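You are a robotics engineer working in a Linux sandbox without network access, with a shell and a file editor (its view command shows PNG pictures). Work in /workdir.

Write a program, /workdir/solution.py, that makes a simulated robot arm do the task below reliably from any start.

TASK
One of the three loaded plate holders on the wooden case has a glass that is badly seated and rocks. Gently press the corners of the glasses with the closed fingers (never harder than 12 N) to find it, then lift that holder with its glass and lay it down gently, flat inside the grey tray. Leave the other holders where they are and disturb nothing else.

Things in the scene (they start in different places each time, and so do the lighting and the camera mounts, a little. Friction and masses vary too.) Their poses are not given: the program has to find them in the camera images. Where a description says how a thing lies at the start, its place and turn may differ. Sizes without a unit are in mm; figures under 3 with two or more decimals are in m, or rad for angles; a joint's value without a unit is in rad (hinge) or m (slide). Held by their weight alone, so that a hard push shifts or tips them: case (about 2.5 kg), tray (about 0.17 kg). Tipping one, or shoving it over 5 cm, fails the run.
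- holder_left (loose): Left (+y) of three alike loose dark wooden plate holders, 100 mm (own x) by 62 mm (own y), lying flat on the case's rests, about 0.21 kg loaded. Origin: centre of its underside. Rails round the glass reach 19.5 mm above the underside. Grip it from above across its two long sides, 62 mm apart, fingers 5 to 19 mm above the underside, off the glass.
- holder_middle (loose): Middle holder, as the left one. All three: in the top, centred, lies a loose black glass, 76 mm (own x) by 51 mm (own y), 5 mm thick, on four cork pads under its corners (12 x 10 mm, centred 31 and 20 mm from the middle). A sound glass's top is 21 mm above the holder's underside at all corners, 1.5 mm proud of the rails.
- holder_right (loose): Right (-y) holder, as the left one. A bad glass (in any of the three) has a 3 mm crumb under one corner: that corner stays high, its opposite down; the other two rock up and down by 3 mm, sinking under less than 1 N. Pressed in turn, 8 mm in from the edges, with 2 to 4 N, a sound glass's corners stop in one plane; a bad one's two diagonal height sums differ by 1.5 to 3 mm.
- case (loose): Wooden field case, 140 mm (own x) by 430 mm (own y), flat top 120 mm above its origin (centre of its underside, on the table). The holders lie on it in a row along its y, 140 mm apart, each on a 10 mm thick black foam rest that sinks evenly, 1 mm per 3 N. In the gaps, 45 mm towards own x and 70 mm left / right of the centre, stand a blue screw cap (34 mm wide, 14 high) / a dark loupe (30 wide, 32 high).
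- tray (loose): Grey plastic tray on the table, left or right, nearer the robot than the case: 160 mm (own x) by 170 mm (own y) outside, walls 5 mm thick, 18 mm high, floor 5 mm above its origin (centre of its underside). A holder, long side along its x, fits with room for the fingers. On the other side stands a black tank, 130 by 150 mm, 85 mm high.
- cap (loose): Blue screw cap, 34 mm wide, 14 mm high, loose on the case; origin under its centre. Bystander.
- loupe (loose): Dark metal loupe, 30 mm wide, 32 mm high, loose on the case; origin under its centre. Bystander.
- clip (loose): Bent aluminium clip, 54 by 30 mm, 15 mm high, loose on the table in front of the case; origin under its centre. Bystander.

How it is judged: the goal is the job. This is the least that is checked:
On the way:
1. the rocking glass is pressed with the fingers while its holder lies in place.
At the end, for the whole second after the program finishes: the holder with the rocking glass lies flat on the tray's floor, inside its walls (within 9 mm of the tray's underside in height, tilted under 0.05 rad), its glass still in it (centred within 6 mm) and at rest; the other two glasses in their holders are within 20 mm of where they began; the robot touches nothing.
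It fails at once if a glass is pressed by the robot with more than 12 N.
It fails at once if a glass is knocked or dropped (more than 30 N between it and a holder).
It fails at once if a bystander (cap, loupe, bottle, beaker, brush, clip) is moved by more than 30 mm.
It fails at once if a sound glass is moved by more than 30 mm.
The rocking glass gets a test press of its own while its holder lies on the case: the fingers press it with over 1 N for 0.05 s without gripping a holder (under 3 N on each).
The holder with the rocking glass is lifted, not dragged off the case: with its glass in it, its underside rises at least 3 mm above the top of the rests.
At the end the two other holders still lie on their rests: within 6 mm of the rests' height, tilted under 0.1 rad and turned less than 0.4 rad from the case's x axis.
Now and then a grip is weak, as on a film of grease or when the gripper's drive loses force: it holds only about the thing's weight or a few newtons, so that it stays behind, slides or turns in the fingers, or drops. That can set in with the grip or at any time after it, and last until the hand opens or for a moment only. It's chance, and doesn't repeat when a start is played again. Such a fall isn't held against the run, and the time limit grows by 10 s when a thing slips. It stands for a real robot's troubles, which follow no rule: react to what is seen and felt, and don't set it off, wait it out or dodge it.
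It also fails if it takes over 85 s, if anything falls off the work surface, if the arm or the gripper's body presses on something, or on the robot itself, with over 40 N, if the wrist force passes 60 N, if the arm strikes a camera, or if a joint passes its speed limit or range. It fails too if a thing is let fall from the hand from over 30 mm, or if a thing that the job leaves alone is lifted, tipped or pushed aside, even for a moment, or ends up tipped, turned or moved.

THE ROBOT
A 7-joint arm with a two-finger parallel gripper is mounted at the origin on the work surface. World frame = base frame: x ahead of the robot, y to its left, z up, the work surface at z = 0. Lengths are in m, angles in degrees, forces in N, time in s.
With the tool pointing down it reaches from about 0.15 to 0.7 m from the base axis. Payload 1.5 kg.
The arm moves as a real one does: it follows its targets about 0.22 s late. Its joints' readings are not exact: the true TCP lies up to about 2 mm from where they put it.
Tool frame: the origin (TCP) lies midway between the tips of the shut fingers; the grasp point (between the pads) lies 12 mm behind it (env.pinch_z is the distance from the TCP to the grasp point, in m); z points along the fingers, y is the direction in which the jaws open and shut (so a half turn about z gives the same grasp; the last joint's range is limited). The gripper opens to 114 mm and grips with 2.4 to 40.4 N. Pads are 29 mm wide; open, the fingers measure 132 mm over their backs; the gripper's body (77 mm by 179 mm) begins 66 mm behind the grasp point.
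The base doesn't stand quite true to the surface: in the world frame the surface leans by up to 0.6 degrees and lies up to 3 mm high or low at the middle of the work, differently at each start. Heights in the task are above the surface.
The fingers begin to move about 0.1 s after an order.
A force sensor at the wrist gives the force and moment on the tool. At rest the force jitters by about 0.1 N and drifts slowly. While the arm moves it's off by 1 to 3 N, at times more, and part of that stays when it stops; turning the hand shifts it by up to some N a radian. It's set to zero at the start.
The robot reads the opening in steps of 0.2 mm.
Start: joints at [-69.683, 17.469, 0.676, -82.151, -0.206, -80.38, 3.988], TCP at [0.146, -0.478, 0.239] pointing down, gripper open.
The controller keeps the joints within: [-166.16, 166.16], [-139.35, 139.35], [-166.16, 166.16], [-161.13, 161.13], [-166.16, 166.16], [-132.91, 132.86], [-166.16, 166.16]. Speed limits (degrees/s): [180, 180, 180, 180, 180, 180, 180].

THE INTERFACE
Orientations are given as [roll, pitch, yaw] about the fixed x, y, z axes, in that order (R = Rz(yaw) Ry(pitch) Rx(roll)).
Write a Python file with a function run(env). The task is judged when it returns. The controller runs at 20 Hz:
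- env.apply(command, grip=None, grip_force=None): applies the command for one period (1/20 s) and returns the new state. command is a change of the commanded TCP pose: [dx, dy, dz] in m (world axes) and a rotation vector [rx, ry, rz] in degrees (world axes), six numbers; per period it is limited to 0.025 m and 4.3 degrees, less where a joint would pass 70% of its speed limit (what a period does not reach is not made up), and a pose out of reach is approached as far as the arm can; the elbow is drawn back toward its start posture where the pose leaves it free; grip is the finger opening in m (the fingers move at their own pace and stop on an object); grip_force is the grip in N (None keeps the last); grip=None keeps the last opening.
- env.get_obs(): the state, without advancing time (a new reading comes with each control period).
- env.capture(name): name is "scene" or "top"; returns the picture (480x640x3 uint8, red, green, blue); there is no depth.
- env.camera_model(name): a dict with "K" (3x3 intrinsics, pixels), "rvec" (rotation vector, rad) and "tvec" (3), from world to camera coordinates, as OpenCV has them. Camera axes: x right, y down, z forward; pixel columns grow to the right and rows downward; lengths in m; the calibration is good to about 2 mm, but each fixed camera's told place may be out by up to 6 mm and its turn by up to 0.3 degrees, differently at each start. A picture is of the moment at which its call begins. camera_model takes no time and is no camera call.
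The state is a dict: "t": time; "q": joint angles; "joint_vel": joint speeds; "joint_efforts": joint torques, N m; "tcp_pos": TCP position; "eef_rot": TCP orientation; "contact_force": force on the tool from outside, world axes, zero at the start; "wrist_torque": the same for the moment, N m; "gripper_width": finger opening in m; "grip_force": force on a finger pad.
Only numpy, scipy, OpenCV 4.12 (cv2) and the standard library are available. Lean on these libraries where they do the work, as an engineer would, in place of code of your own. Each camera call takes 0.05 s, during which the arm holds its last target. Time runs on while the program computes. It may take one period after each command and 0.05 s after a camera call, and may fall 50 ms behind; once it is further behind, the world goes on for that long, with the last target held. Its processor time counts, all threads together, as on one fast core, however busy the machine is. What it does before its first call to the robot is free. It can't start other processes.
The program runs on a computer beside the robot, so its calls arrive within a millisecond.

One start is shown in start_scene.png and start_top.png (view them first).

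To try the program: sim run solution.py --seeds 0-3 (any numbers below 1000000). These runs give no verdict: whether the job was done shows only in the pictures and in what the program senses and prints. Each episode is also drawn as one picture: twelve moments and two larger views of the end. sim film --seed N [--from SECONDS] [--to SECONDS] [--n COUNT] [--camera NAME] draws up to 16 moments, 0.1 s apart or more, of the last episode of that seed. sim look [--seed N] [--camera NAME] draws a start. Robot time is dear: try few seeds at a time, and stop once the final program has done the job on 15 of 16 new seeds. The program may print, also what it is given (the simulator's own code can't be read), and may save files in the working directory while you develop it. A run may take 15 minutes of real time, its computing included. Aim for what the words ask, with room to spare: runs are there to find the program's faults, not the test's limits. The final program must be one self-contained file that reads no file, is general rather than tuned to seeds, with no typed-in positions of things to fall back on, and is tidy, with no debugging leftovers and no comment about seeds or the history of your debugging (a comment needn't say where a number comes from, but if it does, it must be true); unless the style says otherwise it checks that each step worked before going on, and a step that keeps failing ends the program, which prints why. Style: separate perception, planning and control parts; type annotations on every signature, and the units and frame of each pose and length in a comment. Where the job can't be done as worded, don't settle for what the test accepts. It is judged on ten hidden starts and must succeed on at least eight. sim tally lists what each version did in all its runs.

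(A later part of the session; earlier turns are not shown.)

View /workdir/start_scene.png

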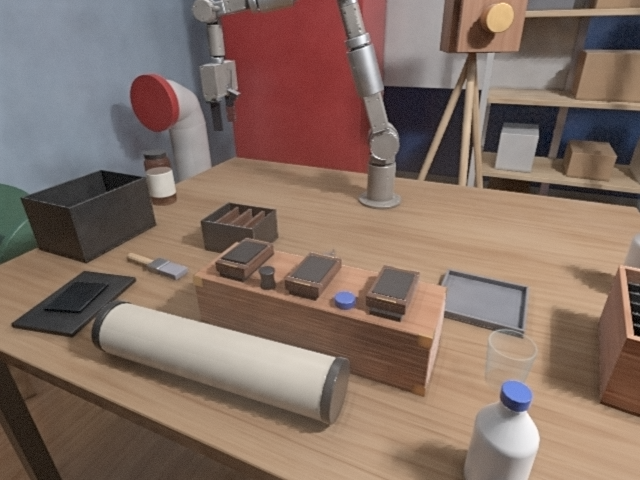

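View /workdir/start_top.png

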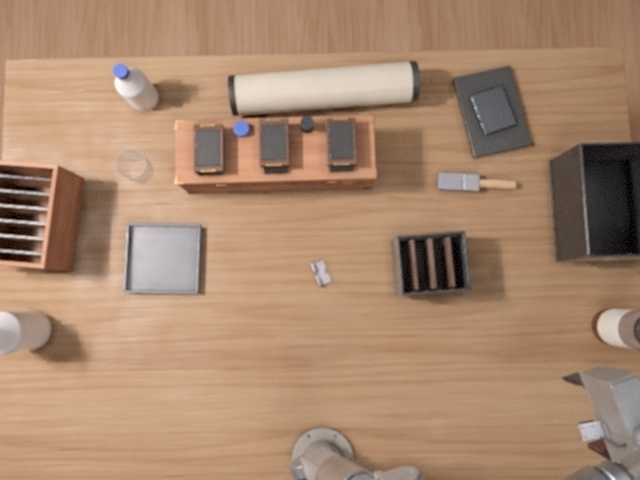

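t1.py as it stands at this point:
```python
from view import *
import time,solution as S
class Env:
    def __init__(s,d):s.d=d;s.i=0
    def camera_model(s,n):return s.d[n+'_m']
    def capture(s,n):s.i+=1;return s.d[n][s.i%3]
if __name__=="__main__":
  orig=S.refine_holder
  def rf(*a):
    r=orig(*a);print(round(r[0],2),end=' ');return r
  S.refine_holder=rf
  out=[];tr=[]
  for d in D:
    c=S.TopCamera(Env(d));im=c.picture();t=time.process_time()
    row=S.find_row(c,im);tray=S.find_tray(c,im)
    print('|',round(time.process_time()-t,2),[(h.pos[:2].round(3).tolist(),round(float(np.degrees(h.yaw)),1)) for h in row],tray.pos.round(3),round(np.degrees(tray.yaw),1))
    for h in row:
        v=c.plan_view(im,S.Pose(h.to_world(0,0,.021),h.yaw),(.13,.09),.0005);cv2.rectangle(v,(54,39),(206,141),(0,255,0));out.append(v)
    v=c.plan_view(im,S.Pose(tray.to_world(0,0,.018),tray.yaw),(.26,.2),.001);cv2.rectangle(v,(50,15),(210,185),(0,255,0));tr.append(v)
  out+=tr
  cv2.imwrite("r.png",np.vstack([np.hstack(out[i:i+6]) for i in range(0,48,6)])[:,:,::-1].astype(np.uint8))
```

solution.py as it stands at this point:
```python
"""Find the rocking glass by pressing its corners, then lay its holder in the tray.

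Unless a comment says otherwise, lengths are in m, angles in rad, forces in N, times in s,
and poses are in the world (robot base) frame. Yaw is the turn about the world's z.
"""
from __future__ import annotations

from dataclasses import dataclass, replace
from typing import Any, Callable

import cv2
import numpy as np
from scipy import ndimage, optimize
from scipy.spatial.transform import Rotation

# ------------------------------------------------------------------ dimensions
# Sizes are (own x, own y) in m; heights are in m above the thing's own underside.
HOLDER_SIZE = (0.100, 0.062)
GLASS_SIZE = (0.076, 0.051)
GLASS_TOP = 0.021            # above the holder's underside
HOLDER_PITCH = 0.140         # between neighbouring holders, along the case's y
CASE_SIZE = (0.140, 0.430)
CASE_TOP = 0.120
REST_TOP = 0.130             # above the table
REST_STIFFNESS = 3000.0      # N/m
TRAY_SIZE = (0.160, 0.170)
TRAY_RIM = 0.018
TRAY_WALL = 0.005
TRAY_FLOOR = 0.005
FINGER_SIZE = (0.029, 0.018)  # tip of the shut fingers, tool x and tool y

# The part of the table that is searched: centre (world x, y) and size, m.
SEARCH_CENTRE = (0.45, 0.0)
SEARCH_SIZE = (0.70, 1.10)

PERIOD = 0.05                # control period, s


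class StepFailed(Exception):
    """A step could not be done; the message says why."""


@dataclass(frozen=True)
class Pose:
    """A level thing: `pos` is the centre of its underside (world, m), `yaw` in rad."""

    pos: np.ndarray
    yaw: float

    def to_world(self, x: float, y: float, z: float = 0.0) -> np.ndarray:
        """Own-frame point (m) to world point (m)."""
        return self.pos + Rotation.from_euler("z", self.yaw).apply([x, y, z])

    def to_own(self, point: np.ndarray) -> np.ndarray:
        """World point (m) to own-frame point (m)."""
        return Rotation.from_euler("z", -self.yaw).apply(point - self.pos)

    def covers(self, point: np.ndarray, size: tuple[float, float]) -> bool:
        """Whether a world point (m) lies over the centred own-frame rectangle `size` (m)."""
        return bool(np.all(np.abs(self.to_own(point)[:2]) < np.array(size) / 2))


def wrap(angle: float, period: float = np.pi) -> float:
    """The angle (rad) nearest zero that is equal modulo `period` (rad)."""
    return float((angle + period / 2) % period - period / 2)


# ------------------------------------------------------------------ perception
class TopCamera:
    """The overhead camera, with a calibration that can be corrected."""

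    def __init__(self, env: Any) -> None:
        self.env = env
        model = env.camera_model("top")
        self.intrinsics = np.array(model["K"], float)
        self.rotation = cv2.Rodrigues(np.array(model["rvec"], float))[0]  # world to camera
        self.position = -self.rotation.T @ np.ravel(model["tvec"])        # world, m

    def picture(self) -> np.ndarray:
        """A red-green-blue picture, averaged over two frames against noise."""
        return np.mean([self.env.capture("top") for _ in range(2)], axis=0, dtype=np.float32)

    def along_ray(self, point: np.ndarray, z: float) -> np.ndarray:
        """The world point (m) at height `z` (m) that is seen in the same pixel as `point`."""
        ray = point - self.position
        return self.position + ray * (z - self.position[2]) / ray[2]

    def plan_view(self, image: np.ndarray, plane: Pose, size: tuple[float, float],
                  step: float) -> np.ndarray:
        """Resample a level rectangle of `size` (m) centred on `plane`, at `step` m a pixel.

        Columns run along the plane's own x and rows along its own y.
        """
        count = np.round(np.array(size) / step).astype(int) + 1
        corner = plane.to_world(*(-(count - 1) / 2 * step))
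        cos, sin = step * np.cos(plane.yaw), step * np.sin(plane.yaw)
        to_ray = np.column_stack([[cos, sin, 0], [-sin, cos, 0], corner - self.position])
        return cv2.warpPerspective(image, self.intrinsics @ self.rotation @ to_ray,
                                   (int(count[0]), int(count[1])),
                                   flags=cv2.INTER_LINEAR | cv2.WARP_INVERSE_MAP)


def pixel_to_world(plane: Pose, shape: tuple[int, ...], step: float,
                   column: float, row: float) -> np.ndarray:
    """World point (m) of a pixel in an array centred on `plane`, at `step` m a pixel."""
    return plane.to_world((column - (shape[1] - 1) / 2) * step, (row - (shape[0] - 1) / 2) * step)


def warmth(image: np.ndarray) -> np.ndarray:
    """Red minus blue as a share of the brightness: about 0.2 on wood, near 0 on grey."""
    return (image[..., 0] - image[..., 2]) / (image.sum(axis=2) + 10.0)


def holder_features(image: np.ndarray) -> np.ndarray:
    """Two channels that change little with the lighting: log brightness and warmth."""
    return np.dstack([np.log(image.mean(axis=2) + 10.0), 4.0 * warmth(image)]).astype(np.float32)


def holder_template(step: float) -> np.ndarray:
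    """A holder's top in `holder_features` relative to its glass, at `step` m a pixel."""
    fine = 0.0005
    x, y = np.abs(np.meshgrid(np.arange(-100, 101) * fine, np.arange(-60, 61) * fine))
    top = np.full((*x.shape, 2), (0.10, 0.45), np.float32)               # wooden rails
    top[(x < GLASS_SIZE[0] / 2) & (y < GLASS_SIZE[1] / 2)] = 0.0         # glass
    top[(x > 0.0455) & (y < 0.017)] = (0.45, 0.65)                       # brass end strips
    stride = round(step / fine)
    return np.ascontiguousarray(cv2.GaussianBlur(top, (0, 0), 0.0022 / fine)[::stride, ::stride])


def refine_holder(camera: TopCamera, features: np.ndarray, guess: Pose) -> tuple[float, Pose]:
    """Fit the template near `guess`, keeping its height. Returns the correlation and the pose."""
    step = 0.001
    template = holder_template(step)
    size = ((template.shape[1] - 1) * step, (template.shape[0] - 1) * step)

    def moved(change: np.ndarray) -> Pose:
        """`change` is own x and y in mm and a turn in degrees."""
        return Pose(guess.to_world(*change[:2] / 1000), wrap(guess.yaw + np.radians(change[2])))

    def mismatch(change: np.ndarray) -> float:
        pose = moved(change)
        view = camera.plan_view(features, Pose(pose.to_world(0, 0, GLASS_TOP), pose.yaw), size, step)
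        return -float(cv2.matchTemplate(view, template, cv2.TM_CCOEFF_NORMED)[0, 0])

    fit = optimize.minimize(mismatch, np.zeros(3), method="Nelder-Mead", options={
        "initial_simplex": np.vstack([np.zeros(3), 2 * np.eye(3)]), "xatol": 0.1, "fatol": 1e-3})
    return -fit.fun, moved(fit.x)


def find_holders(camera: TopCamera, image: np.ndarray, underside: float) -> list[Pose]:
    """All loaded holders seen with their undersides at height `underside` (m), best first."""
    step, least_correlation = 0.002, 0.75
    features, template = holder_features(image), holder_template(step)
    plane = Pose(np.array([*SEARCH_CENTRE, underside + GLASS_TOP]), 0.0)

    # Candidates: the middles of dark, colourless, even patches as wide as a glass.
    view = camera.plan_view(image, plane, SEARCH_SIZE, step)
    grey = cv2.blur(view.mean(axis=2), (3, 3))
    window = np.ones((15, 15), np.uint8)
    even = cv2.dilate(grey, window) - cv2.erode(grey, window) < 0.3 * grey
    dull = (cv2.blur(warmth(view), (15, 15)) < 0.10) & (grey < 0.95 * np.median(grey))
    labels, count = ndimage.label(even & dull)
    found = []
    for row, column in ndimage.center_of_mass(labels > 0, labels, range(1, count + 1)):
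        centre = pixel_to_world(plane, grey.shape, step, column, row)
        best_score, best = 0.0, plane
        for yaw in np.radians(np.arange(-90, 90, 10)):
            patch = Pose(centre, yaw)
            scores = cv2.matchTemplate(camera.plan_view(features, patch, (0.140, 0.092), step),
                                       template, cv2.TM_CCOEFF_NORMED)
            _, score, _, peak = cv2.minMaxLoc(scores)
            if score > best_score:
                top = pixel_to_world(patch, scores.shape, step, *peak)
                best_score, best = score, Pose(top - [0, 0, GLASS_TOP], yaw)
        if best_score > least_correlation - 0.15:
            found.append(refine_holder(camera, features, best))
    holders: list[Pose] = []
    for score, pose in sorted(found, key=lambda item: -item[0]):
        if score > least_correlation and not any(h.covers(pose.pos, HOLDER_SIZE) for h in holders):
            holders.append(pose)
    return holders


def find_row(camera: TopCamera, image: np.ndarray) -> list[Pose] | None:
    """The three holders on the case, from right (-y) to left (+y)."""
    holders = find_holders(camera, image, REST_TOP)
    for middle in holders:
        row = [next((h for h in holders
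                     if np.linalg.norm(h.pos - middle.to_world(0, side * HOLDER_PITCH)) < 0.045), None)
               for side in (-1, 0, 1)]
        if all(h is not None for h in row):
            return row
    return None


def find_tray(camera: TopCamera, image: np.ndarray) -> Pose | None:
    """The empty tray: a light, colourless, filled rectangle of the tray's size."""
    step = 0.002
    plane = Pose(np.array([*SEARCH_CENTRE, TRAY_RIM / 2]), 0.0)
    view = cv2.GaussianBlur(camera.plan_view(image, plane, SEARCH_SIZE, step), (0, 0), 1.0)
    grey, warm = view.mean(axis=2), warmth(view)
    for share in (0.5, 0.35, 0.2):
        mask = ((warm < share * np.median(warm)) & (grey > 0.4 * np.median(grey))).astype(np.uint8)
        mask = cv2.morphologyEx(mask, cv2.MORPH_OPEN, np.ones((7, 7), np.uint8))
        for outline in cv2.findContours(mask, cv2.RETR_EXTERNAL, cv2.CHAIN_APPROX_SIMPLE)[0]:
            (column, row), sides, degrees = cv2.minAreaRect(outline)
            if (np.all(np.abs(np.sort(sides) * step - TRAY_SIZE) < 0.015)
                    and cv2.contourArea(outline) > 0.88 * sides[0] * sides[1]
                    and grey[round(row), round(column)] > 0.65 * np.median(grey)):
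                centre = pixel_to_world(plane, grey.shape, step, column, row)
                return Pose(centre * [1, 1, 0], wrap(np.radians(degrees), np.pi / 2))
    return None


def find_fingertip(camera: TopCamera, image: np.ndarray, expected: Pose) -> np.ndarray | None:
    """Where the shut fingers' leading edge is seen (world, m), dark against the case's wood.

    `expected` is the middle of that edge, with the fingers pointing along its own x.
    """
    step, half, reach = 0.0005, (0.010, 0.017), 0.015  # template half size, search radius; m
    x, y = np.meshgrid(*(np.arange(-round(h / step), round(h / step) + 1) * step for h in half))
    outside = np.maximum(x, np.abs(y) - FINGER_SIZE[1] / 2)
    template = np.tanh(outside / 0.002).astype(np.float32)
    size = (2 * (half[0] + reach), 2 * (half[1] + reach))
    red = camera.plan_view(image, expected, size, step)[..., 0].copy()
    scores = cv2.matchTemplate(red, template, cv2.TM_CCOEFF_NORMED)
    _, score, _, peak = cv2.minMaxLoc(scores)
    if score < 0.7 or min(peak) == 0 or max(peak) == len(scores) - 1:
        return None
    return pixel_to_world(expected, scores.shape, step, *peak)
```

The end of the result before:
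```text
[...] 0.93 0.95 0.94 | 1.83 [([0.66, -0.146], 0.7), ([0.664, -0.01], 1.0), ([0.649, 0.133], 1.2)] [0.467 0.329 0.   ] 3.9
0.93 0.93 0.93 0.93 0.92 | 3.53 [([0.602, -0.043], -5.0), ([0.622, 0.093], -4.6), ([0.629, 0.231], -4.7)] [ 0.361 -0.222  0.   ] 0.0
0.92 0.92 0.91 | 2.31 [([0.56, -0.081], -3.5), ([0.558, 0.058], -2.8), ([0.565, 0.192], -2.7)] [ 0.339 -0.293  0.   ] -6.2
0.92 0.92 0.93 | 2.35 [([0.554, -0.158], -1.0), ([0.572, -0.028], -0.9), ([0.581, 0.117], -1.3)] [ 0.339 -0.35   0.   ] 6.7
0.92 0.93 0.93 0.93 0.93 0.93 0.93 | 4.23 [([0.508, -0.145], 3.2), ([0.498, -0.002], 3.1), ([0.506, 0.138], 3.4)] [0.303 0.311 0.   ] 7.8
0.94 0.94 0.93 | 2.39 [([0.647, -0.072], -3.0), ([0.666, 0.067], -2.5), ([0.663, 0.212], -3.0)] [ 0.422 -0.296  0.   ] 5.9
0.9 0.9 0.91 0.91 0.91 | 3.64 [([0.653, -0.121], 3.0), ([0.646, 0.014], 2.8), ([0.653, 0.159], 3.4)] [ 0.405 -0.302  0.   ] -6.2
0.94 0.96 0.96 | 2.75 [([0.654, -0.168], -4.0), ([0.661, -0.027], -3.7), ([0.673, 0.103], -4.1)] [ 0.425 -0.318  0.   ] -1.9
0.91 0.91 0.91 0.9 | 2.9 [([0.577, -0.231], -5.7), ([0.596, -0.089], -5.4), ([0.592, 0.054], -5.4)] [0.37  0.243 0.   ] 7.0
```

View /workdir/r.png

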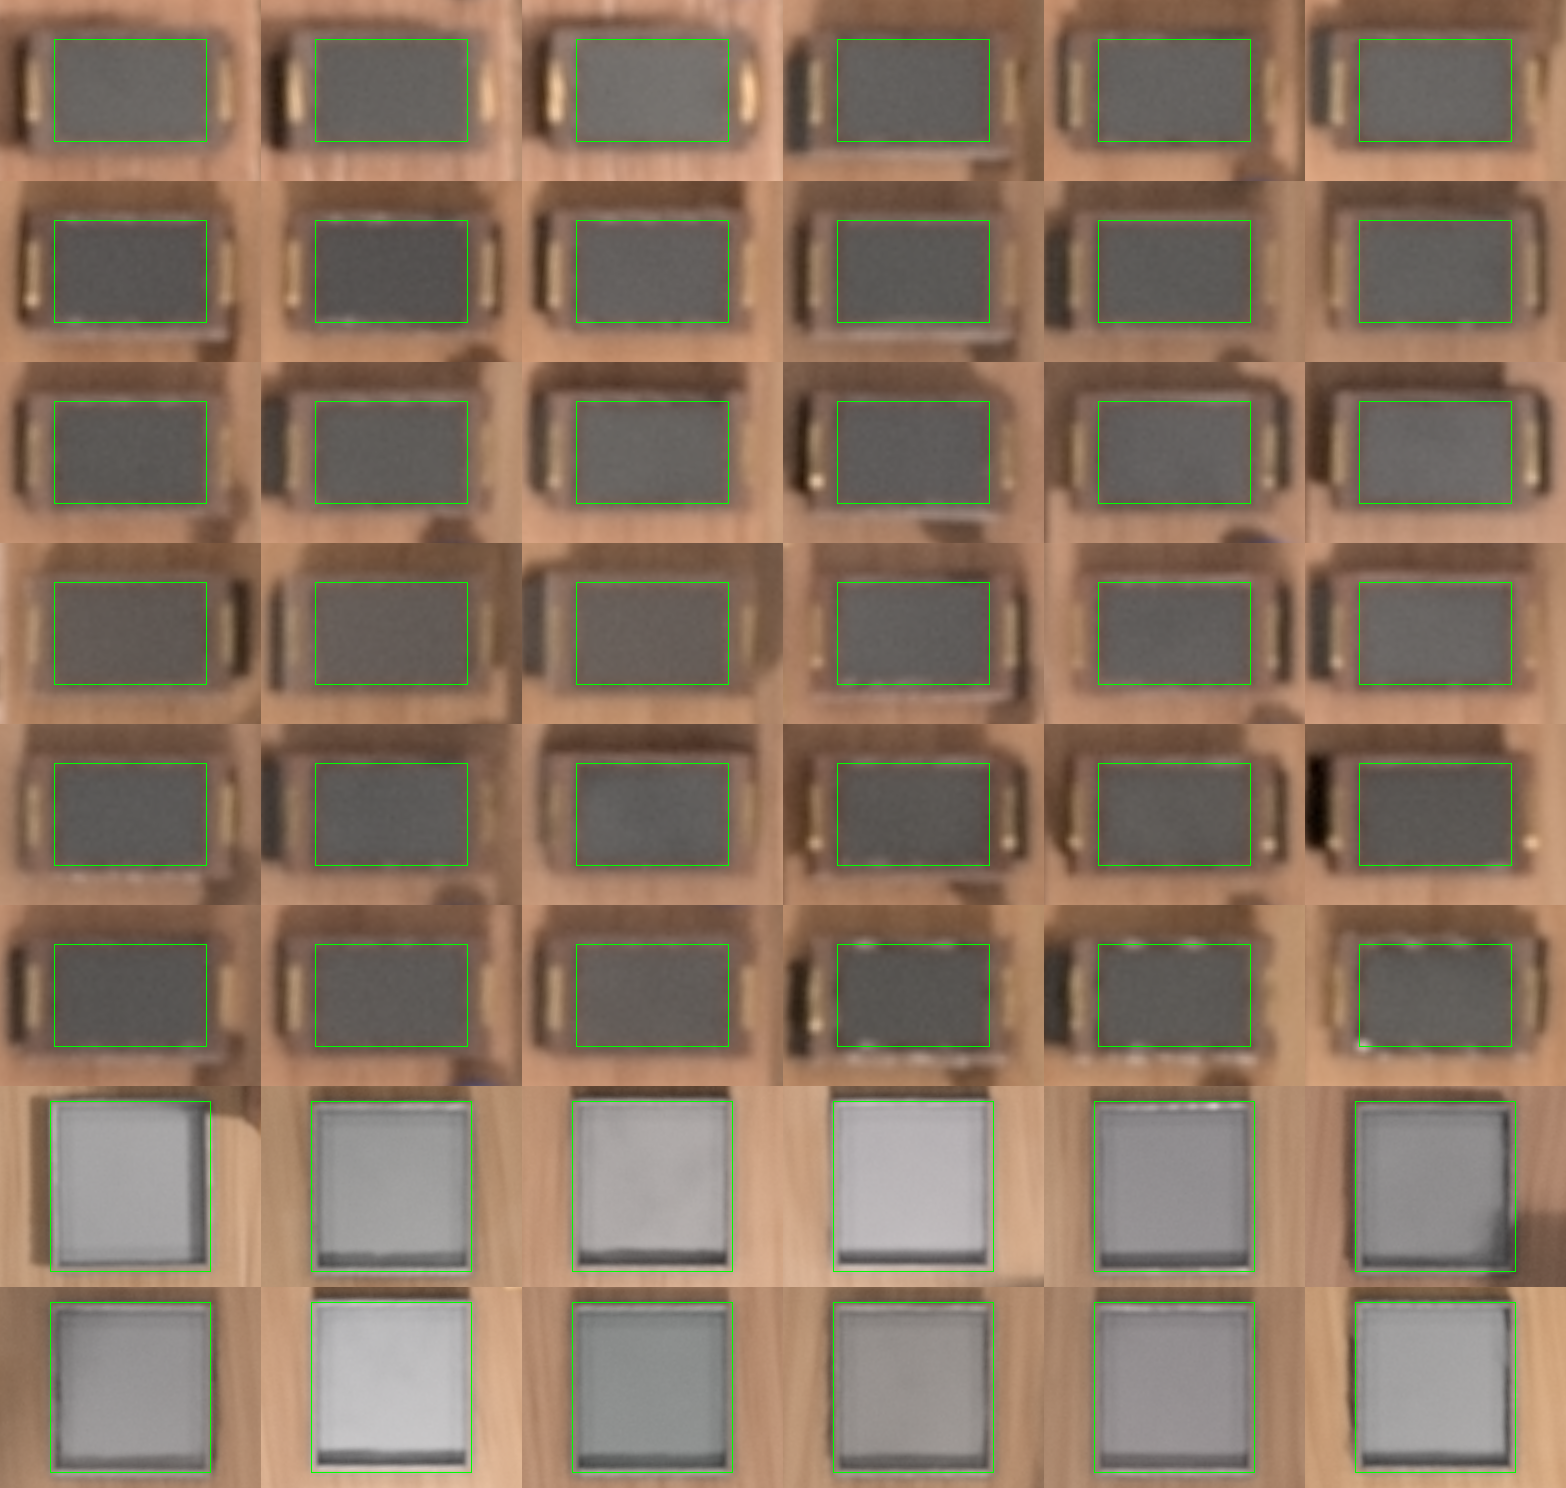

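```bash
cd /workdir; python3 - <<'E'
s=open('solution.py').read()
s=s.replace('''        return self.pos + Rotation.from_euler("z", self.yaw).apply([x, y, z])''','''        cos, sin = np.cos(self.yaw), np.sin(self.yaw)
        return self.pos + [cos * x - sin * y, sin * x + cos * y, z]''')
s=s.replace('''    for row, column in ndimage.center_of_mass(labels > 0, labels, range(1, count + 1)):
        centre = pixel_to_world(plane, grey.shape, step, column, row)
''','''    for area, (column, row) in zip(stats[1:, cv2.CC_STAT_AREA] * step**2, middles[1:]):
        if not 0.03 < area / np.prod(GLASS_SIZE) < 1.0:
            continue
        centre = pixel_to_world(plane, grey.shape, step, column, row)
''')
s=s.replace("labels, count = ndimage.label(even & dull)","_, _, stats, middles = cv2.connectedComponentsWithStats((even & dull).astype(np.uint8))")
s=s.replace("PERIOD = 0.05 ","PERIOD = 0.05 ")
open('solution.py','w').write(s)
E
sed -i 's/^  orig=S.refine_holder/  cv2.setNumThreads(1);orig=S.refine_holder/' t1.py; python3 -m cProfile -s tottime t1.py | head -32 | cut -c1-150
```

```text
0.95 0.93 0.94 | 1.74 [([0.617, -0.151], 5.5), ([0.61, -0.02], 5.4), ([0.593, 0.122], 5.2)] [0.403 0.256 0.   ] 0.0
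0.93 0.93 0.94 | 1.9 [([0.517, -0.183], -5.7), ([0.526, -0.035], -5.3), ([0.545, 0.104], -5.7)] [ 0.29  -0.344  0.   ] 7.4
0.93 0.94 0.95 | 1.55 [([0.503, -0.166], -5.2), ([0.512, -0.026], -4.9), ([0.531, 0.114], -4.7)] [0.31  0.321 0.   ] -1.1
0.93 0.95 0.94 | 1.54 [([0.66, -0.146], 0.7), ([0.664, -0.01], 1.0), ([0.649, 0.133], 1.2)] [0.467 0.329 0.   ] 3.9
0.93 0.93 0.92 | 2.05 [([0.602, -0.043], -5.1), ([0.622, 0.093], -4.6), ([0.629, 0.231], -4.7)] [ 0.361 -0.222  0.   ] 0.0
0.92 0.92 0.91 | 1.61 [([0.56, -0.081], -3.5), ([0.558, 0.058], -2.8), ([0.565, 0.192], -2.7)] [ 0.339 -0.293  0.   ] -6.2
0.92 0.92 0.93 | 1.91 [([0.554, -0.158], -1.0), ([0.572, -0.028], -0.9), ([0.581, 0.117], -1.3)] [ 0.339 -0.35   0.   ] 6.7
0.92 0.93 0.93 | 1.52 [([0.508, -0.145], 3.2), ([0.498, -0.002], 3.1), ([0.506, 0.138], 3.3)] [0.303 0.311 0.   ] 7.8
0.94 0.94 0.93 | 1.67 [([0.647, -0.072], -3.0), ([0.666, 0.067], -2.5), ([0.663, 0.212], -3.0)] [ 0.422 -0.296  0.   ] 5.9
0.9 0.91 0.91 | 1.66 [([0.653, -0.121], 3.0), ([0.646, 0.014], 2.8), ([0.653, 0.159], 3.4)] [ 0.405 -0.302  0.   ] -6.2
0.94 0.96 0.96 | 1.99 [([0.654, -0.168], -4.0), ([0.661, -0.027], -3.7), ([0.673, 0.103], -4.1)] [ 0.425 -0.318  0.   ] -1.9
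0.91 0.91 0.9 | 1.64 [([0.577, -0.231], -5.7), ([0.596, -0.089], -5.4), ([0.592, 0.054], -5.4)] [0.37  0.243 0.   ] 7.0
         739154 function calls (720563 primitive calls) in 22.165 seconds

   Ordered by: internal time

   ncalls  tottime  percall  cumtime  percall filename:lineno(function)
     3382   18.776    0.006   18.776    0.006 {matchTemplate}
     3454    0.477    0.000    0.477    0.000 {warpPerspective}
     2426    0.368    0.000    0.368    0.000 {method 'reduce' of 'numpy.ufunc' objects}
        8    0.250    0.031    0.250    0.031 shape_base.py:295(hstack)
     3454    0.221    0.000    0.901    0.000 solution.py:89(plan_view)
       37    0.191    0.005    0.191    0.005 shape_base.py:220(vstack)
       36    0.106    0.003   11.960    0.332 _optimize.py:700(_minimize_neldermead)
        1    0.095    0.095    0.095    0.095 {imwrite}
     7719    0.081    0.000    0.081    0.000 solution.py:50(to_world)
     3491    0.066    0.000    0.066    0.000 {method 'astype' of 'numpy.ndarray' objects}
      505    0.060    0.000    0.060    0.000 {built-in method marshal.loads}
    91/88    0.059    0.001    0.063    0.001 {built-in method _imp.create_dynamic}
     1762    0.057    0.000    0.096    0.000 solution.py:137(moved)
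     3454    0.056    0.000    0.076    0.000 _shape_base_impl.py:628(column_stack)
       12    0.055    0.005   20.550    1.713 solution.py:151(find_holders)
```

```bash
cd /workdir; python3 - <<'E'
s=open('solution.py').read()
s=s.replace('''        return -float(cv2.matchTemplate(view, template, cv2.TM_CCOEFF_NORMED)[0, 0])
''','''        return distance.cosine(centred(view), pattern)
''')
s=s.replace('''    size = ((template.shape[1] - 1) * step, (template.shape[0] - 1) * step)

    def moved''','''
    def centred(patch: np.ndarray) -> np.ndarray:
        return (patch - np.float32(cv2.mean(patch)[:2])).ravel()

    pattern = centred(holder_template(step))

    def moved''').replace('''    step = 0.001
    template = holder_template(step)
''','''    step = 0.001
''').replace("pose.yaw), size, step)\n        return distance","pose.yaw),\n                                HOLDER_WINDOW, step)\n        return distance")
s=s.replace("return -fit.fun, moved","return 1.0 - fit.fun, moved")
s=s.replace("from scipy import ndimage, optimize\n","from scipy import ndimage, optimize\nfrom scipy.spatial import distance\n")
s=s.replace("PERIOD = 0.05 ","HOLDER_WINDOW = (0.100, 0.060)  # the part of a holder's top that is matched, m\n\nPERIOD = 0.05 ")
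s=s.replace('''    x, y = np.abs(np.meshgrid(np.arange(-100, 101) * fine, np.arange(-60, 61) * fine))
''','''    x, y = np.abs(centred_grid(HOLDER_WINDOW, fine))
''')
s=s.replace('''def warmth(''','''def centred_grid(size: tuple[float, float], step: float) -> list[np.ndarray]:
    """Own x and y (m) of each pixel in a centred rectangle of `size` (m), at `step` m a pixel."""
    return np.meshgrid(*(np.linspace(-side / 2, side / 2, round(side / step) + 1) for side in size))


def warmth(''')
s=s.replace('''    step, half, reach = 0.0005, (0.010, 0.017), 0.015  # template half size, search radius; m
    x, y = np.meshgrid(*(np.arange(-round(h / step), round(h / step) + 1) * step for h in half))
''','''    step, window, reach = 0.0005, (0.020, 0.034), 0.015  # pixel, template size, search radius; m
    x, y = centred_grid(window, step)
''').replace("size = (2 * (half[0] + reach), 2 * (half[1] + reach))","size = (window[0] + 2 * reach, window[1] + 2 * reach)")
s=s.replace('''    step, least_correlation = 0.002, 0.75
    features, template = holder_features(image), holder_template(step)''','''    step, coarse, least_correlation = 0.002, 0.004, 0.75
    features, template = holder_features(image), holder_template(coarse)''')
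s=s.replace("np.arange(-90, 90, 10)","np.arange(-90, 90, 15)").replace("(0.140, 0.092), step)","(0.132, 0.084), coarse)").replace("pixel_to_world(patch, scores.shape, step, *peak)","pixel_to_world(patch, scores.shape, coarse, *peak)").replace("least_correlation - 0.15","least_correlation - 0.25")
open('solution.py','w').write(s)
E
python3 t1.py | cut -c1-150
cat >> solution.py <<'E'


# -------------------------------------------------------------------- planning
# A tool pose is an array [x, y, z, yaw, lean]: the TCP in the world (m), the turn of the hand
# about the vertical (rad; at 0 the jaws move along the world's y), and the lean of the
# fingers from straight down towards the hand's own x (rad).
TRAVEL_HEIGHT = 0.215        # TCP height that clears everything on the case and the table
CORNER_INSET = 0.008         # presses land this far in from the glass's edges
CORNERS = ((-1, -1), (1, -1), (1, 1), (-1, 1))  # signs of own x and y, in order round the glass
GRIP_HEIGHT = 0.007          # fingertips above a held holder's underside
LIFT = 0.020                 # a holder is raised this far before it is carried
CARRY_HEIGHT = 0.050         # underside of a carried holder above the table: clears clip and tray
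ROCKING_TWIST = 0.0012       # a twist above this is a rocking glass beyond doubt
SOUND_TWIST = 0.0007         # a twist below this is a sound glass


def tool_pose(pos: np.ndarray, yaw: float, lean: float = 0.0) -> np.ndarray:
    """Tool pose from a TCP position (world, m) and angles (rad)."""
    return np.array([*pos, yaw, lean], float)


def at_height(pose: np.ndarray, z: float) -> np.ndarray:
    """The same tool pose with its TCP at height `z` (world, m)."""
    return np.array([pose[0], pose[1], z, pose[3], pose[4]])


def tool_rotation(pose: np.ndarray) -> Rotation:
    """Tool-to-world rotation of a tool pose."""
    return Rotation.from_euler("xyz", [np.pi, -pose[4], pose[3]])


def smooth_path(waypoints: list[np.ndarray], speed: float, blend: float) -> np.ndarray:
    """Tool poses, one a period, through `waypoints` at `speed` (m/s).

    Starts, stops and corners are rounded over `blend` s.
    """
    turn_speed = np.radians(55.0)  # rad/s
    points = np.array(waypoints)
    legs = np.diff(points, axis=0)
    durations = np.maximum(np.linalg.norm(legs[:, :3], axis=1) / speed,
                           np.linalg.norm(legs[:, 3:], axis=1) / turn_speed)
    times = np.r_[0.0, np.cumsum(durations + 1e-6)]
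    kernel = np.hanning(round(blend / PERIOD) + 2)[1:-1]
    samples = np.arange(2 - len(kernel), times[-1] / PERIOD + len(kernel)) * PERIOD
    return np.column_stack([np.convolve(np.interp(samples, times, axis), kernel / kernel.sum(), "valid")
                            for axis in points.T])


def case_pose(row: list[Pose]) -> Pose:
    """The case's pose (to about 10 mm), from the three holders on it."""
    return Pose(np.mean([h.pos for h in row], axis=0) * [1, 1, 0], float(np.mean([h.yaw for h in row])))


def calibration_pose(camera: TopCamera, first: Pose, second: Pose) -> np.ndarray:
    """Tool pose that shows the fingertips to the camera against bare wood between two holders."""
    gap = Pose((first.pos + second.pos) / 2, (first.yaw + second.yaw) / 2)
    backdrop = gap.to_world(-0.025, 0, CASE_TOP - REST_TOP)
    return tool_pose(camera.along_ray(backdrop, REST_TOP + GLASS_TOP + 0.045), gap.yaw, np.radians(32.0))


def corner_poses(holder: Pose, z: float) -> list[np.ndarray]:
    """Tool poses at height `z` (world, m) over the four corners of a holder's glass."""
    x, y = np.array(GLASS_SIZE) / 2 - CORNER_INSET
    return [at_height(tool_pose(holder.to_world(sx * x, sy * y), holder.yaw), z) for sx, sy in CORNERS]


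def twist(heights: list[float]) -> float:
    """Difference (m) between the two diagonal sums of corner heights (m, in CORNERS' order)."""
    return abs(heights[0] + heights[2] - heights[1] - heights[3])


def carry_waypoints(lifted: np.ndarray, case: Pose, tray: Pose) -> list[np.ndarray]:
    """Tool poses from a just-lifted holder to above the tray, never over the other holders."""
    over_tray = tool_pose(tray.to_world(0, 0, CARRY_HEIGHT + GRIP_HEIGHT), tray.yaw)
    start = case.to_own(lifted[:3])
    if lifted[2] < CASE_TOP:
        return [at_height(lifted, over_tray[2]), over_tray]
    clear_x = -(CASE_SIZE[0] + HOLDER_SIZE[0]) / 2 - 0.030
    clear = tool_pose(case.to_world(clear_x, start[1], start[2]), lifted[3])
    waypoints = [clear]
    if clear[1] * tray.pos[1] < 0:  # on the tank's side: stay high as far as the middle
        share = clear[1] / (clear[1] - over_tray[1])
        waypoints.append(at_height(clear + share * (over_tray - clear), clear[2]))
    low = waypoints[-1] + 0.35 * (over_tray - waypoints[-1])
    return [*waypoints, at_height(low, over_tray[2]), over_tray]


# --------------------------------------------------------------------- control
PRESS_SPEED = 0.005          # m/s
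PRESS_FORCE = 2.5            # corner heights are compared at this force
GRIP_FORCE = 25.0
OPEN_WIDTH = 0.084
# Narrower than a holder but wider than its glass: fingers that slide off cannot pinch the glass.
HOLD_WIDTH = 0.056


class Arm:
    """Moves the tool through tool poses and keeps the latest readings."""

    def __init__(self, env: Any) -> None:
        self.env = env
        self.state = env.get_obs()
        self.target = self.measured_pose()  # last commanded tool pose
        self.rotation = self.measured_rotation()
        self.grip: float | None = None      # finger opening, m
        self.grip_force = GRIP_FORCE

    @property
    def pos(self) -> np.ndarray:
        """Measured TCP position (world, m)."""
        return np.array(self.state["tcp_pos"])

    @property
    def force(self) -> np.ndarray:
        """Outside force on the tool (world axes, N), with the sensor's drift in it."""
        return np.array(self.state["contact_force"])

    def measured_rotation(self) -> Rotation:
        return Rotation.from_euler("xyz", self.state["eef_rot"], degrees=True)

    def measured_pose(self) -> np.ndarray:
        _, pitch, yaw = np.radians(self.state["eef_rot"])
        return tool_pose(self.pos, yaw, -pitch)

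    def step(self, pose: np.ndarray) -> None:
        """Command a tool pose for one period."""
        rotation = tool_rotation(pose)
        turn = (rotation * self.rotation.inv()).as_rotvec(degrees=True)
        self.state = self.env.apply(np.r_[pose[:3] - self.target[:3], turn],
                                    grip=self.grip, grip_force=self.grip_force)
        self.target, self.rotation = pose.copy(), rotation

    def hold(self, duration: float) -> np.ndarray:
        """Keep the target for `duration` s. Returns the mean force (world axes, N)."""
        forces = []
        for _ in range(round(duration / PERIOD)):
            self.step(self.target)
            forces.append(self.force)
        return np.mean(forces, axis=0)

    def move(self, waypoints: list[np.ndarray], speed: float = 0.3, blend: float = 0.5,
             stop: Callable[[], bool] | None = None) -> bool:
        """Follow tool poses at `speed` (m/s). Returns False if `stop` cut the move short."""
        bias = self.force
        for pose in smooth_path([self.target, *waypoints], speed, blend):
            self.step(pose)
            if np.linalg.norm(self.force - bias) > 25.0:
                raise StepFailed("the hand ran into something")
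            if stop is not None and stop():
                return False
        return True

    def settle(self) -> None:
        """Wait until the arm has caught up with its target and stands still."""
        self.hold(0.2)
        for _ in range(20):
            before = self.pos
            self.step(self.target)
            if np.linalg.norm(self.pos - before) < 0.0002:
                return

    def arrive(self) -> None:
        """Settle, and make up what the controller did not reach on the way."""
        goal = self.target
        for _ in range(4):
            self.settle()
            miss = np.linalg.norm(self.pos - goal[:3])
            turn = (self.measured_rotation() * self.rotation.inv()).magnitude()
            if miss < 0.002 and turn < np.radians(0.6):
                return
            self.target, self.rotation = self.measured_pose(), self.measured_rotation()
            self.move([goal], 0.1, 0.2)
        if miss > 0.005 or turn > np.radians(3.0):
            raise StepFailed(f"cannot reach {goal[:3].round(3)}: {miss * 1000:.0f} mm short")

    def set_fingers(self, opening: float, force: float = GRIP_FORCE) -> None:
        """Order a finger opening (m) and grip force (N), and wait for the fingers to stop."""
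        self.grip, self.grip_force = opening, force
        self.hold(0.25)
        for _ in range(40):
            before = self.state["gripper_width"]
            self.hold(0.1)
            if abs(self.state["gripper_width"] - before) < 0.0003:
                return

    def holding(self) -> bool:
        """Whether something as wide as a holder is between the pads."""
        return abs(self.state["gripper_width"] - HOLDER_SIZE[1]) < 0.003 and self.state["grip_force"] > 0.3


def calibrate(arm: Arm, camera: TopCamera, row: list[Pose]) -> np.ndarray:
    """Correct the camera's place by looking at the fingertips. Returns the shift (world, m)."""
    for first, second in ((row[1], row[2]), (row[0], row[1])):
        pose = calibration_pose(camera, first, second)
        arm.move([at_height(pose, TRAVEL_HEIGHT), pose], 0.35, 0.6)
        arm.settle()
        edge = arm.pos + arm.measured_rotation().apply([FINGER_SIZE[0] / 2, 0, 0])
        seen = find_fingertip(camera, camera.picture(), Pose(edge, pose[3]))
        if seen is not None:
            camera.position = camera.position + edge - seen
            return edge - seen
    raise StepFailed("the top camera does not see the fingertips")


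def press(arm: Arm, lowest: float) -> float:
    """Press straight down, no deeper than `lowest` (world z, m), and start to withdraw.

    Returns the fingertips' height (world, m) at PRESS_FORCE.
    """
    hover = arm.target
    readings = []  # height (m), wrist force (N), force on the two pads (N)

    def load() -> np.ndarray:
        """Upward force (N) at each reading so far, measured from the level in free air."""
        _, wrist, pads = np.array(readings).T
        free = wrist[pads < 0.05][-8:]
        return wrist - (np.median(free) if len(free) else wrist[0])

    while True:
        arm.step(at_height(hover, arm.target[2] - PRESS_SPEED * PERIOD))
        readings.append((arm.pos[2], arm.force[2], 2 * arm.state["grip_force"]))
        if readings[-1][2] > 1.0 or load()[-1] > 3.5:
            break
        if arm.target[2] < lowest:
            raise StepFailed("no glass under the fingers")
    for _ in range(3):
        arm.step(arm.target)
        readings.append((arm.pos[2], arm.force[2], 2 * arm.state["grip_force"]))
    forces, heights = load()[-3:], np.array(readings)[-3:, 0]
    return float(np.mean(heights + (forces - PRESS_FORCE) / REST_STIFFNESS))


def press_corners(arm: Arm, holder: Pose, hover: float) -> list[float]:
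    """Press a glass's corners in turn, from height `hover`. Returns their heights (world, m)."""
    heights: list[float] = []
    for index, corner in enumerate(corner_poses(holder, hover)):
        if index == 0:
            above = max(arm.target[2], hover + 0.015)
            arm.move([at_height(arm.target, above), at_height(corner, above), corner], 0.2, 0.4)
            arm.arrive()
        else:
            corner = at_height(corner, min(hover, max(heights) + 0.007))
            arm.move([at_height(arm.target, corner[2])], 0.1, 0.15)
            arm.move([corner], 0.2, 0.3)
            arm.hold(0.3)
        heights.append(press(arm, holder.pos[2] + GLASS_TOP - 0.012))
    arm.move([at_height(arm.target, hover)], 0.1, 0.15)
    return heights


def find_rocking(arm: Arm, row: list[Pose]) -> Pose:
    """Press the glasses until one rocks. Returns its holder's pose, with the height felt."""
    for holder in row:
        heights = press_corners(arm, holder, REST_TOP + GLASS_TOP + 0.012)
        print(f"glass at y = {holder.pos[1]:+.3f} m: twist {twist(heights) * 1000:.2f} mm", np.round(np.array(heights)*1000,2))
        if twist(heights) > ROCKING_TWIST:
            top = min(heights) + PRESS_FORCE / REST_STIFFNESS
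            found = replace(holder, pos=np.array([*holder.pos[:2], top - GLASS_TOP]))
    return found


def pick(arm: Arm, holder: Pose) -> bool:
    """Grip a holder across its long sides and lift it. Returns whether it came along."""
    grip = tool_pose(holder.to_world(0, 0, GRIP_HEIGHT), holder.yaw)
    above = at_height(grip, holder.pos[2] + GLASS_TOP + 0.020)
    height = max(arm.target[2], above[2])
    arm.move([at_height(arm.target, height)], 0.15, 0.2)
    arm.grip = OPEN_WIDTH
    arm.move([at_height(above, height), above])
    arm.arrive()
    arm.set_fingers(OPEN_WIDTH)
    arm.move([grip], 0.05, 0.3)
    arm.settle()
    arm.set_fingers(HOLD_WIDTH)
    if not arm.holding():
        return False
    arm.move([at_height(grip, grip[2] + LIFT)], 0.05, 0.4)
    arm.hold(0.4)
    return arm.holding()


def set_down(arm: Arm, floor: float) -> None:
    bias = arm.hold(0.2)[2]
    arm.move([at_height(arm.target, floor + GRIP_HEIGHT + 0.012)], 0.05, 0.3)
    arm.hold(0.3)
    bias = arm.hold(0.2)[2]
    arm.move([at_height(arm.target, floor + GRIP_HEIGHT - 0.010)], 0.008, 0.1, lambda: arm.force[2] - bias > 2.0)
    arm.hold(0.2)
    arm.set_fingers(OPEN_WIDTH)


def run(env: Any) -> None:
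    """Do the whole job; print the reason if it has to be given up."""
    cv2.setNumThreads(1)
    camera = TopCamera(env)
    image = camera.picture()
    row, tray = find_row(camera, image), find_tray(camera, image)
    arm = Arm(env)
    home = arm.target
    arm.grip = 0.0
    shift = calibrate(arm, camera, row)
    print("shift", shift * 1000, arm.state["t"])
    row = [replace(h, pos=h.pos + shift) for h in row]
    tray = replace(tray, pos=tray.pos + shift)
    holder = find_rocking(arm, row)
    print("pick", arm.state["t"], pick(arm, holder))
    arm.move(carry_waypoints(arm.target, case_pose(row), tray), 0.2, 0.6)
    arm.settle()
    set_down(arm, TRAY_FLOOR)
    arm.move([at_height(arm.target, TRAVEL_HEIGHT)])
    arm.move([tool_pose([0.25, 0, TRAVEL_HEIGHT], 0)])
    arm.settle()
    print(find_holders(camera, camera.picture(), TRAY_FLOOR), tray)
E
cat > wrap_tail.py <<'E'

_run = run
def run(env):
    import pickle, sys
    L=[];P=[]
    class W:
        pinch_z=env.pinch_z
        def apply(s,c,grip=None,grip_force=None):
            o=env.apply(c,grip=grip,grip_force=grip_force)
            f=sys._getframe(1);names=[]
            while f and len(names)<5: names.append(f.f_code.co_name);f=f.f_back
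            L.append(dict(o,c=np.array(c),g=grip,gf=grip_force,w='<'.join(names[1:])));return o
        def get_obs(s):return env.get_obs()
        def camera_model(s,n):return env.camera_model(n)
        def capture(s,n):
            im=env.capture(n);P.append((n,im,env.get_obs()));return im
    try:_run(W())
    finally:
        k="%06d"%(abs(env.camera_model('top')['tvec'][0])*1e7%1e6)
        print("log",k)
        pickle.dump((L,P,env.camera_model('top'),env.camera_model('scene')),open(f'/workdir/log/{k}.pkl','wb'))
E
cat > dev.sh <<'E'
cat solution.py wrap_tail.py > dev.py; sim run dev.py --seeds $1
E
sh dev.sh 0-1
```

```text
0.95 0.93 0.93 | 0.34 [([0.617, -0.151], 5.5), ([0.61, -0.02], 5.2), ([0.593, 0.122], 5.2)] [0.403 0.256 0.   ] 0.0
0.93 0.93 0.94 | 0.35 [([0.517, -0.183], -5.7), ([0.526, -0.035], -5.2), ([0.545, 0.104], -5.7)] [ 0.29  -0.344  0.   ] 7.4
0.52 0.93 0.93 0.95 | 0.26 [([0.503, -0.166], -5.2), ([0.512, -0.026], -4.8), ([0.531, 0.114], -4.7)] [0.31  0.321 0.   ] -1.1
0.92 0.94 0.94 | 0.29 [([0.66, -0.146], 0.6), ([0.664, -0.01], 1.1), ([0.649, 0.133], 1.2)] [0.467 0.329 0.   ] 3.9
0.53 0.93 0.93 0.92 | 0.39 [([0.601, -0.043], -5.1), ([0.622, 0.092], -4.6), ([0.629, 0.231], -4.7)] [ 0.361 -0.222  0.   ] 0.0
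0.92 0.92 0.91 | 0.27 [([0.56, -0.081], -3.5), ([0.558, 0.058], -2.7), ([0.565, 0.192], -2.7)] [ 0.339 -0.293  0.   ] -6.2
0.48 0.92 0.92 0.93 | 0.39 [([0.554, -0.158], -1.3), ([0.572, -0.027], -0.9), ([0.581, 0.117], -1.3)] [ 0.339 -0.35   0.   ] 6.7
0.53 0.92 0.93 0.93 | 0.28 [([0.508, -0.145], 3.2), ([0.498, -0.002], 3.2), ([0.506, 0.138], 3.4)] [0.303 0.311 0.   ] 7.8
0.56 0.94 0.94 0.93 | 0.29 [([0.647, -0.072], -2.9), ([0.666, 0.067], -2.6), ([0.663, 0.212], -2.9)] [ 0.422 -0.296  0.   ] 5.9
0.9 0.91 0.91 | 0.32 [([0.653, -0.121], 3.1), ([0.646, 0.014], 2.8), ([0.653, 0.159], 3.5)] [ 0.405 -0.302  0.   ] -6.2
0.55 0.94 0.96 0.95 | 0.42 [([0.654, -0.168], -4.0), ([0.661, -0.027], -3.8), ([0.673, 0.103], -4.0)] [ 0.425 -0.318  0.   ] -1.9
0.53 0.9 0.91 0.9 | 0.34 [([0.577, -0.231], -5.7), ([0.595, -0.089], -5.3), ([0.592, 0.054], -5.4)] [0.37  0.243 0.   ] 7.0
seed 0: ran (62.53 s, 0.58 s of it while the program computed)
  peaks (forces smoothed over 0.04 s; joint_speed as a share of its limit): {'wrist_N': 8.94, 'joint_speed': 0.3}
  printed:
    shift [-1.18628502 -1.89544925  0.        ] 3.3333
    glass at y = -0.185 m: twist 0.08 mm [151.31 151.3  151.45 151.54]
    glass at y = -0.037 m: twist 1.77 mm [152.88 152.99 155.19 153.32]
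    glass at y = +0.102 m: twist 0.04 mm [152.84 152.68 152.84 152.96]
    pick 44.3833 True
    [Pose(pos=array([ 0.53311762, -0.2055671 ,  0.005     ]), yaw=-0.10018632947370065), Pose(pos=array([0.56456666, 0.11452767, 0.005     ]), yaw=-0.10184583853832962), Pose(pos=array([ 0.28568782, -0.34563585,  0.005     ]), yaw=0.11002630092516474)] Pose(pos=array([ 0.28860925, -0.34566126,  0.        ]), yaw=0.12970253641055685)
    log 027785
seed 1: ran (63.03 s, 0.38 s of it while the program computed)
  peaks (forces smoothed over 0.04 s; joint_speed as a share of its limit): {'wrist_N': 7.28, 'joint_speed': 0.26}
  printed:
    shift [10.5045451  -5.06503034  0.        ] 3.9083
    glass at y = -0.156 m: twist 0.07 mm [149.04 148.48 148.44 148.93]
    glass at y = -0.025 m: twist 1.88 mm [149.5  149.36 151.23 149.5 ]
    glass at y = +0.117 m: twist 0.13 mm [149.14 148.53 148.54 149.01]
    pick 45.9583 True
    [Pose(pos=array([ 0.65757679, -0.1747612 ,  0.005     ]), yaw=0.09418779290125978), Pose(pos=array([0.63002562, 0.12931567, 0.005     ]), yaw=0.09358967510430705), Pose(pos=array([0.41466533, 0.25153163, 0.005     ]), yaw=-0.0059553277277890615)] Pose(pos=array([0.41350455, 0.25093497, 0.        ]), yaw=0.0)
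    log 227631
seed 0 drawn, picture: /workdir/pics/film_15_0.png
seed 1 drawn, picture: /workdir/pics/film_15_1.png
2 run
```

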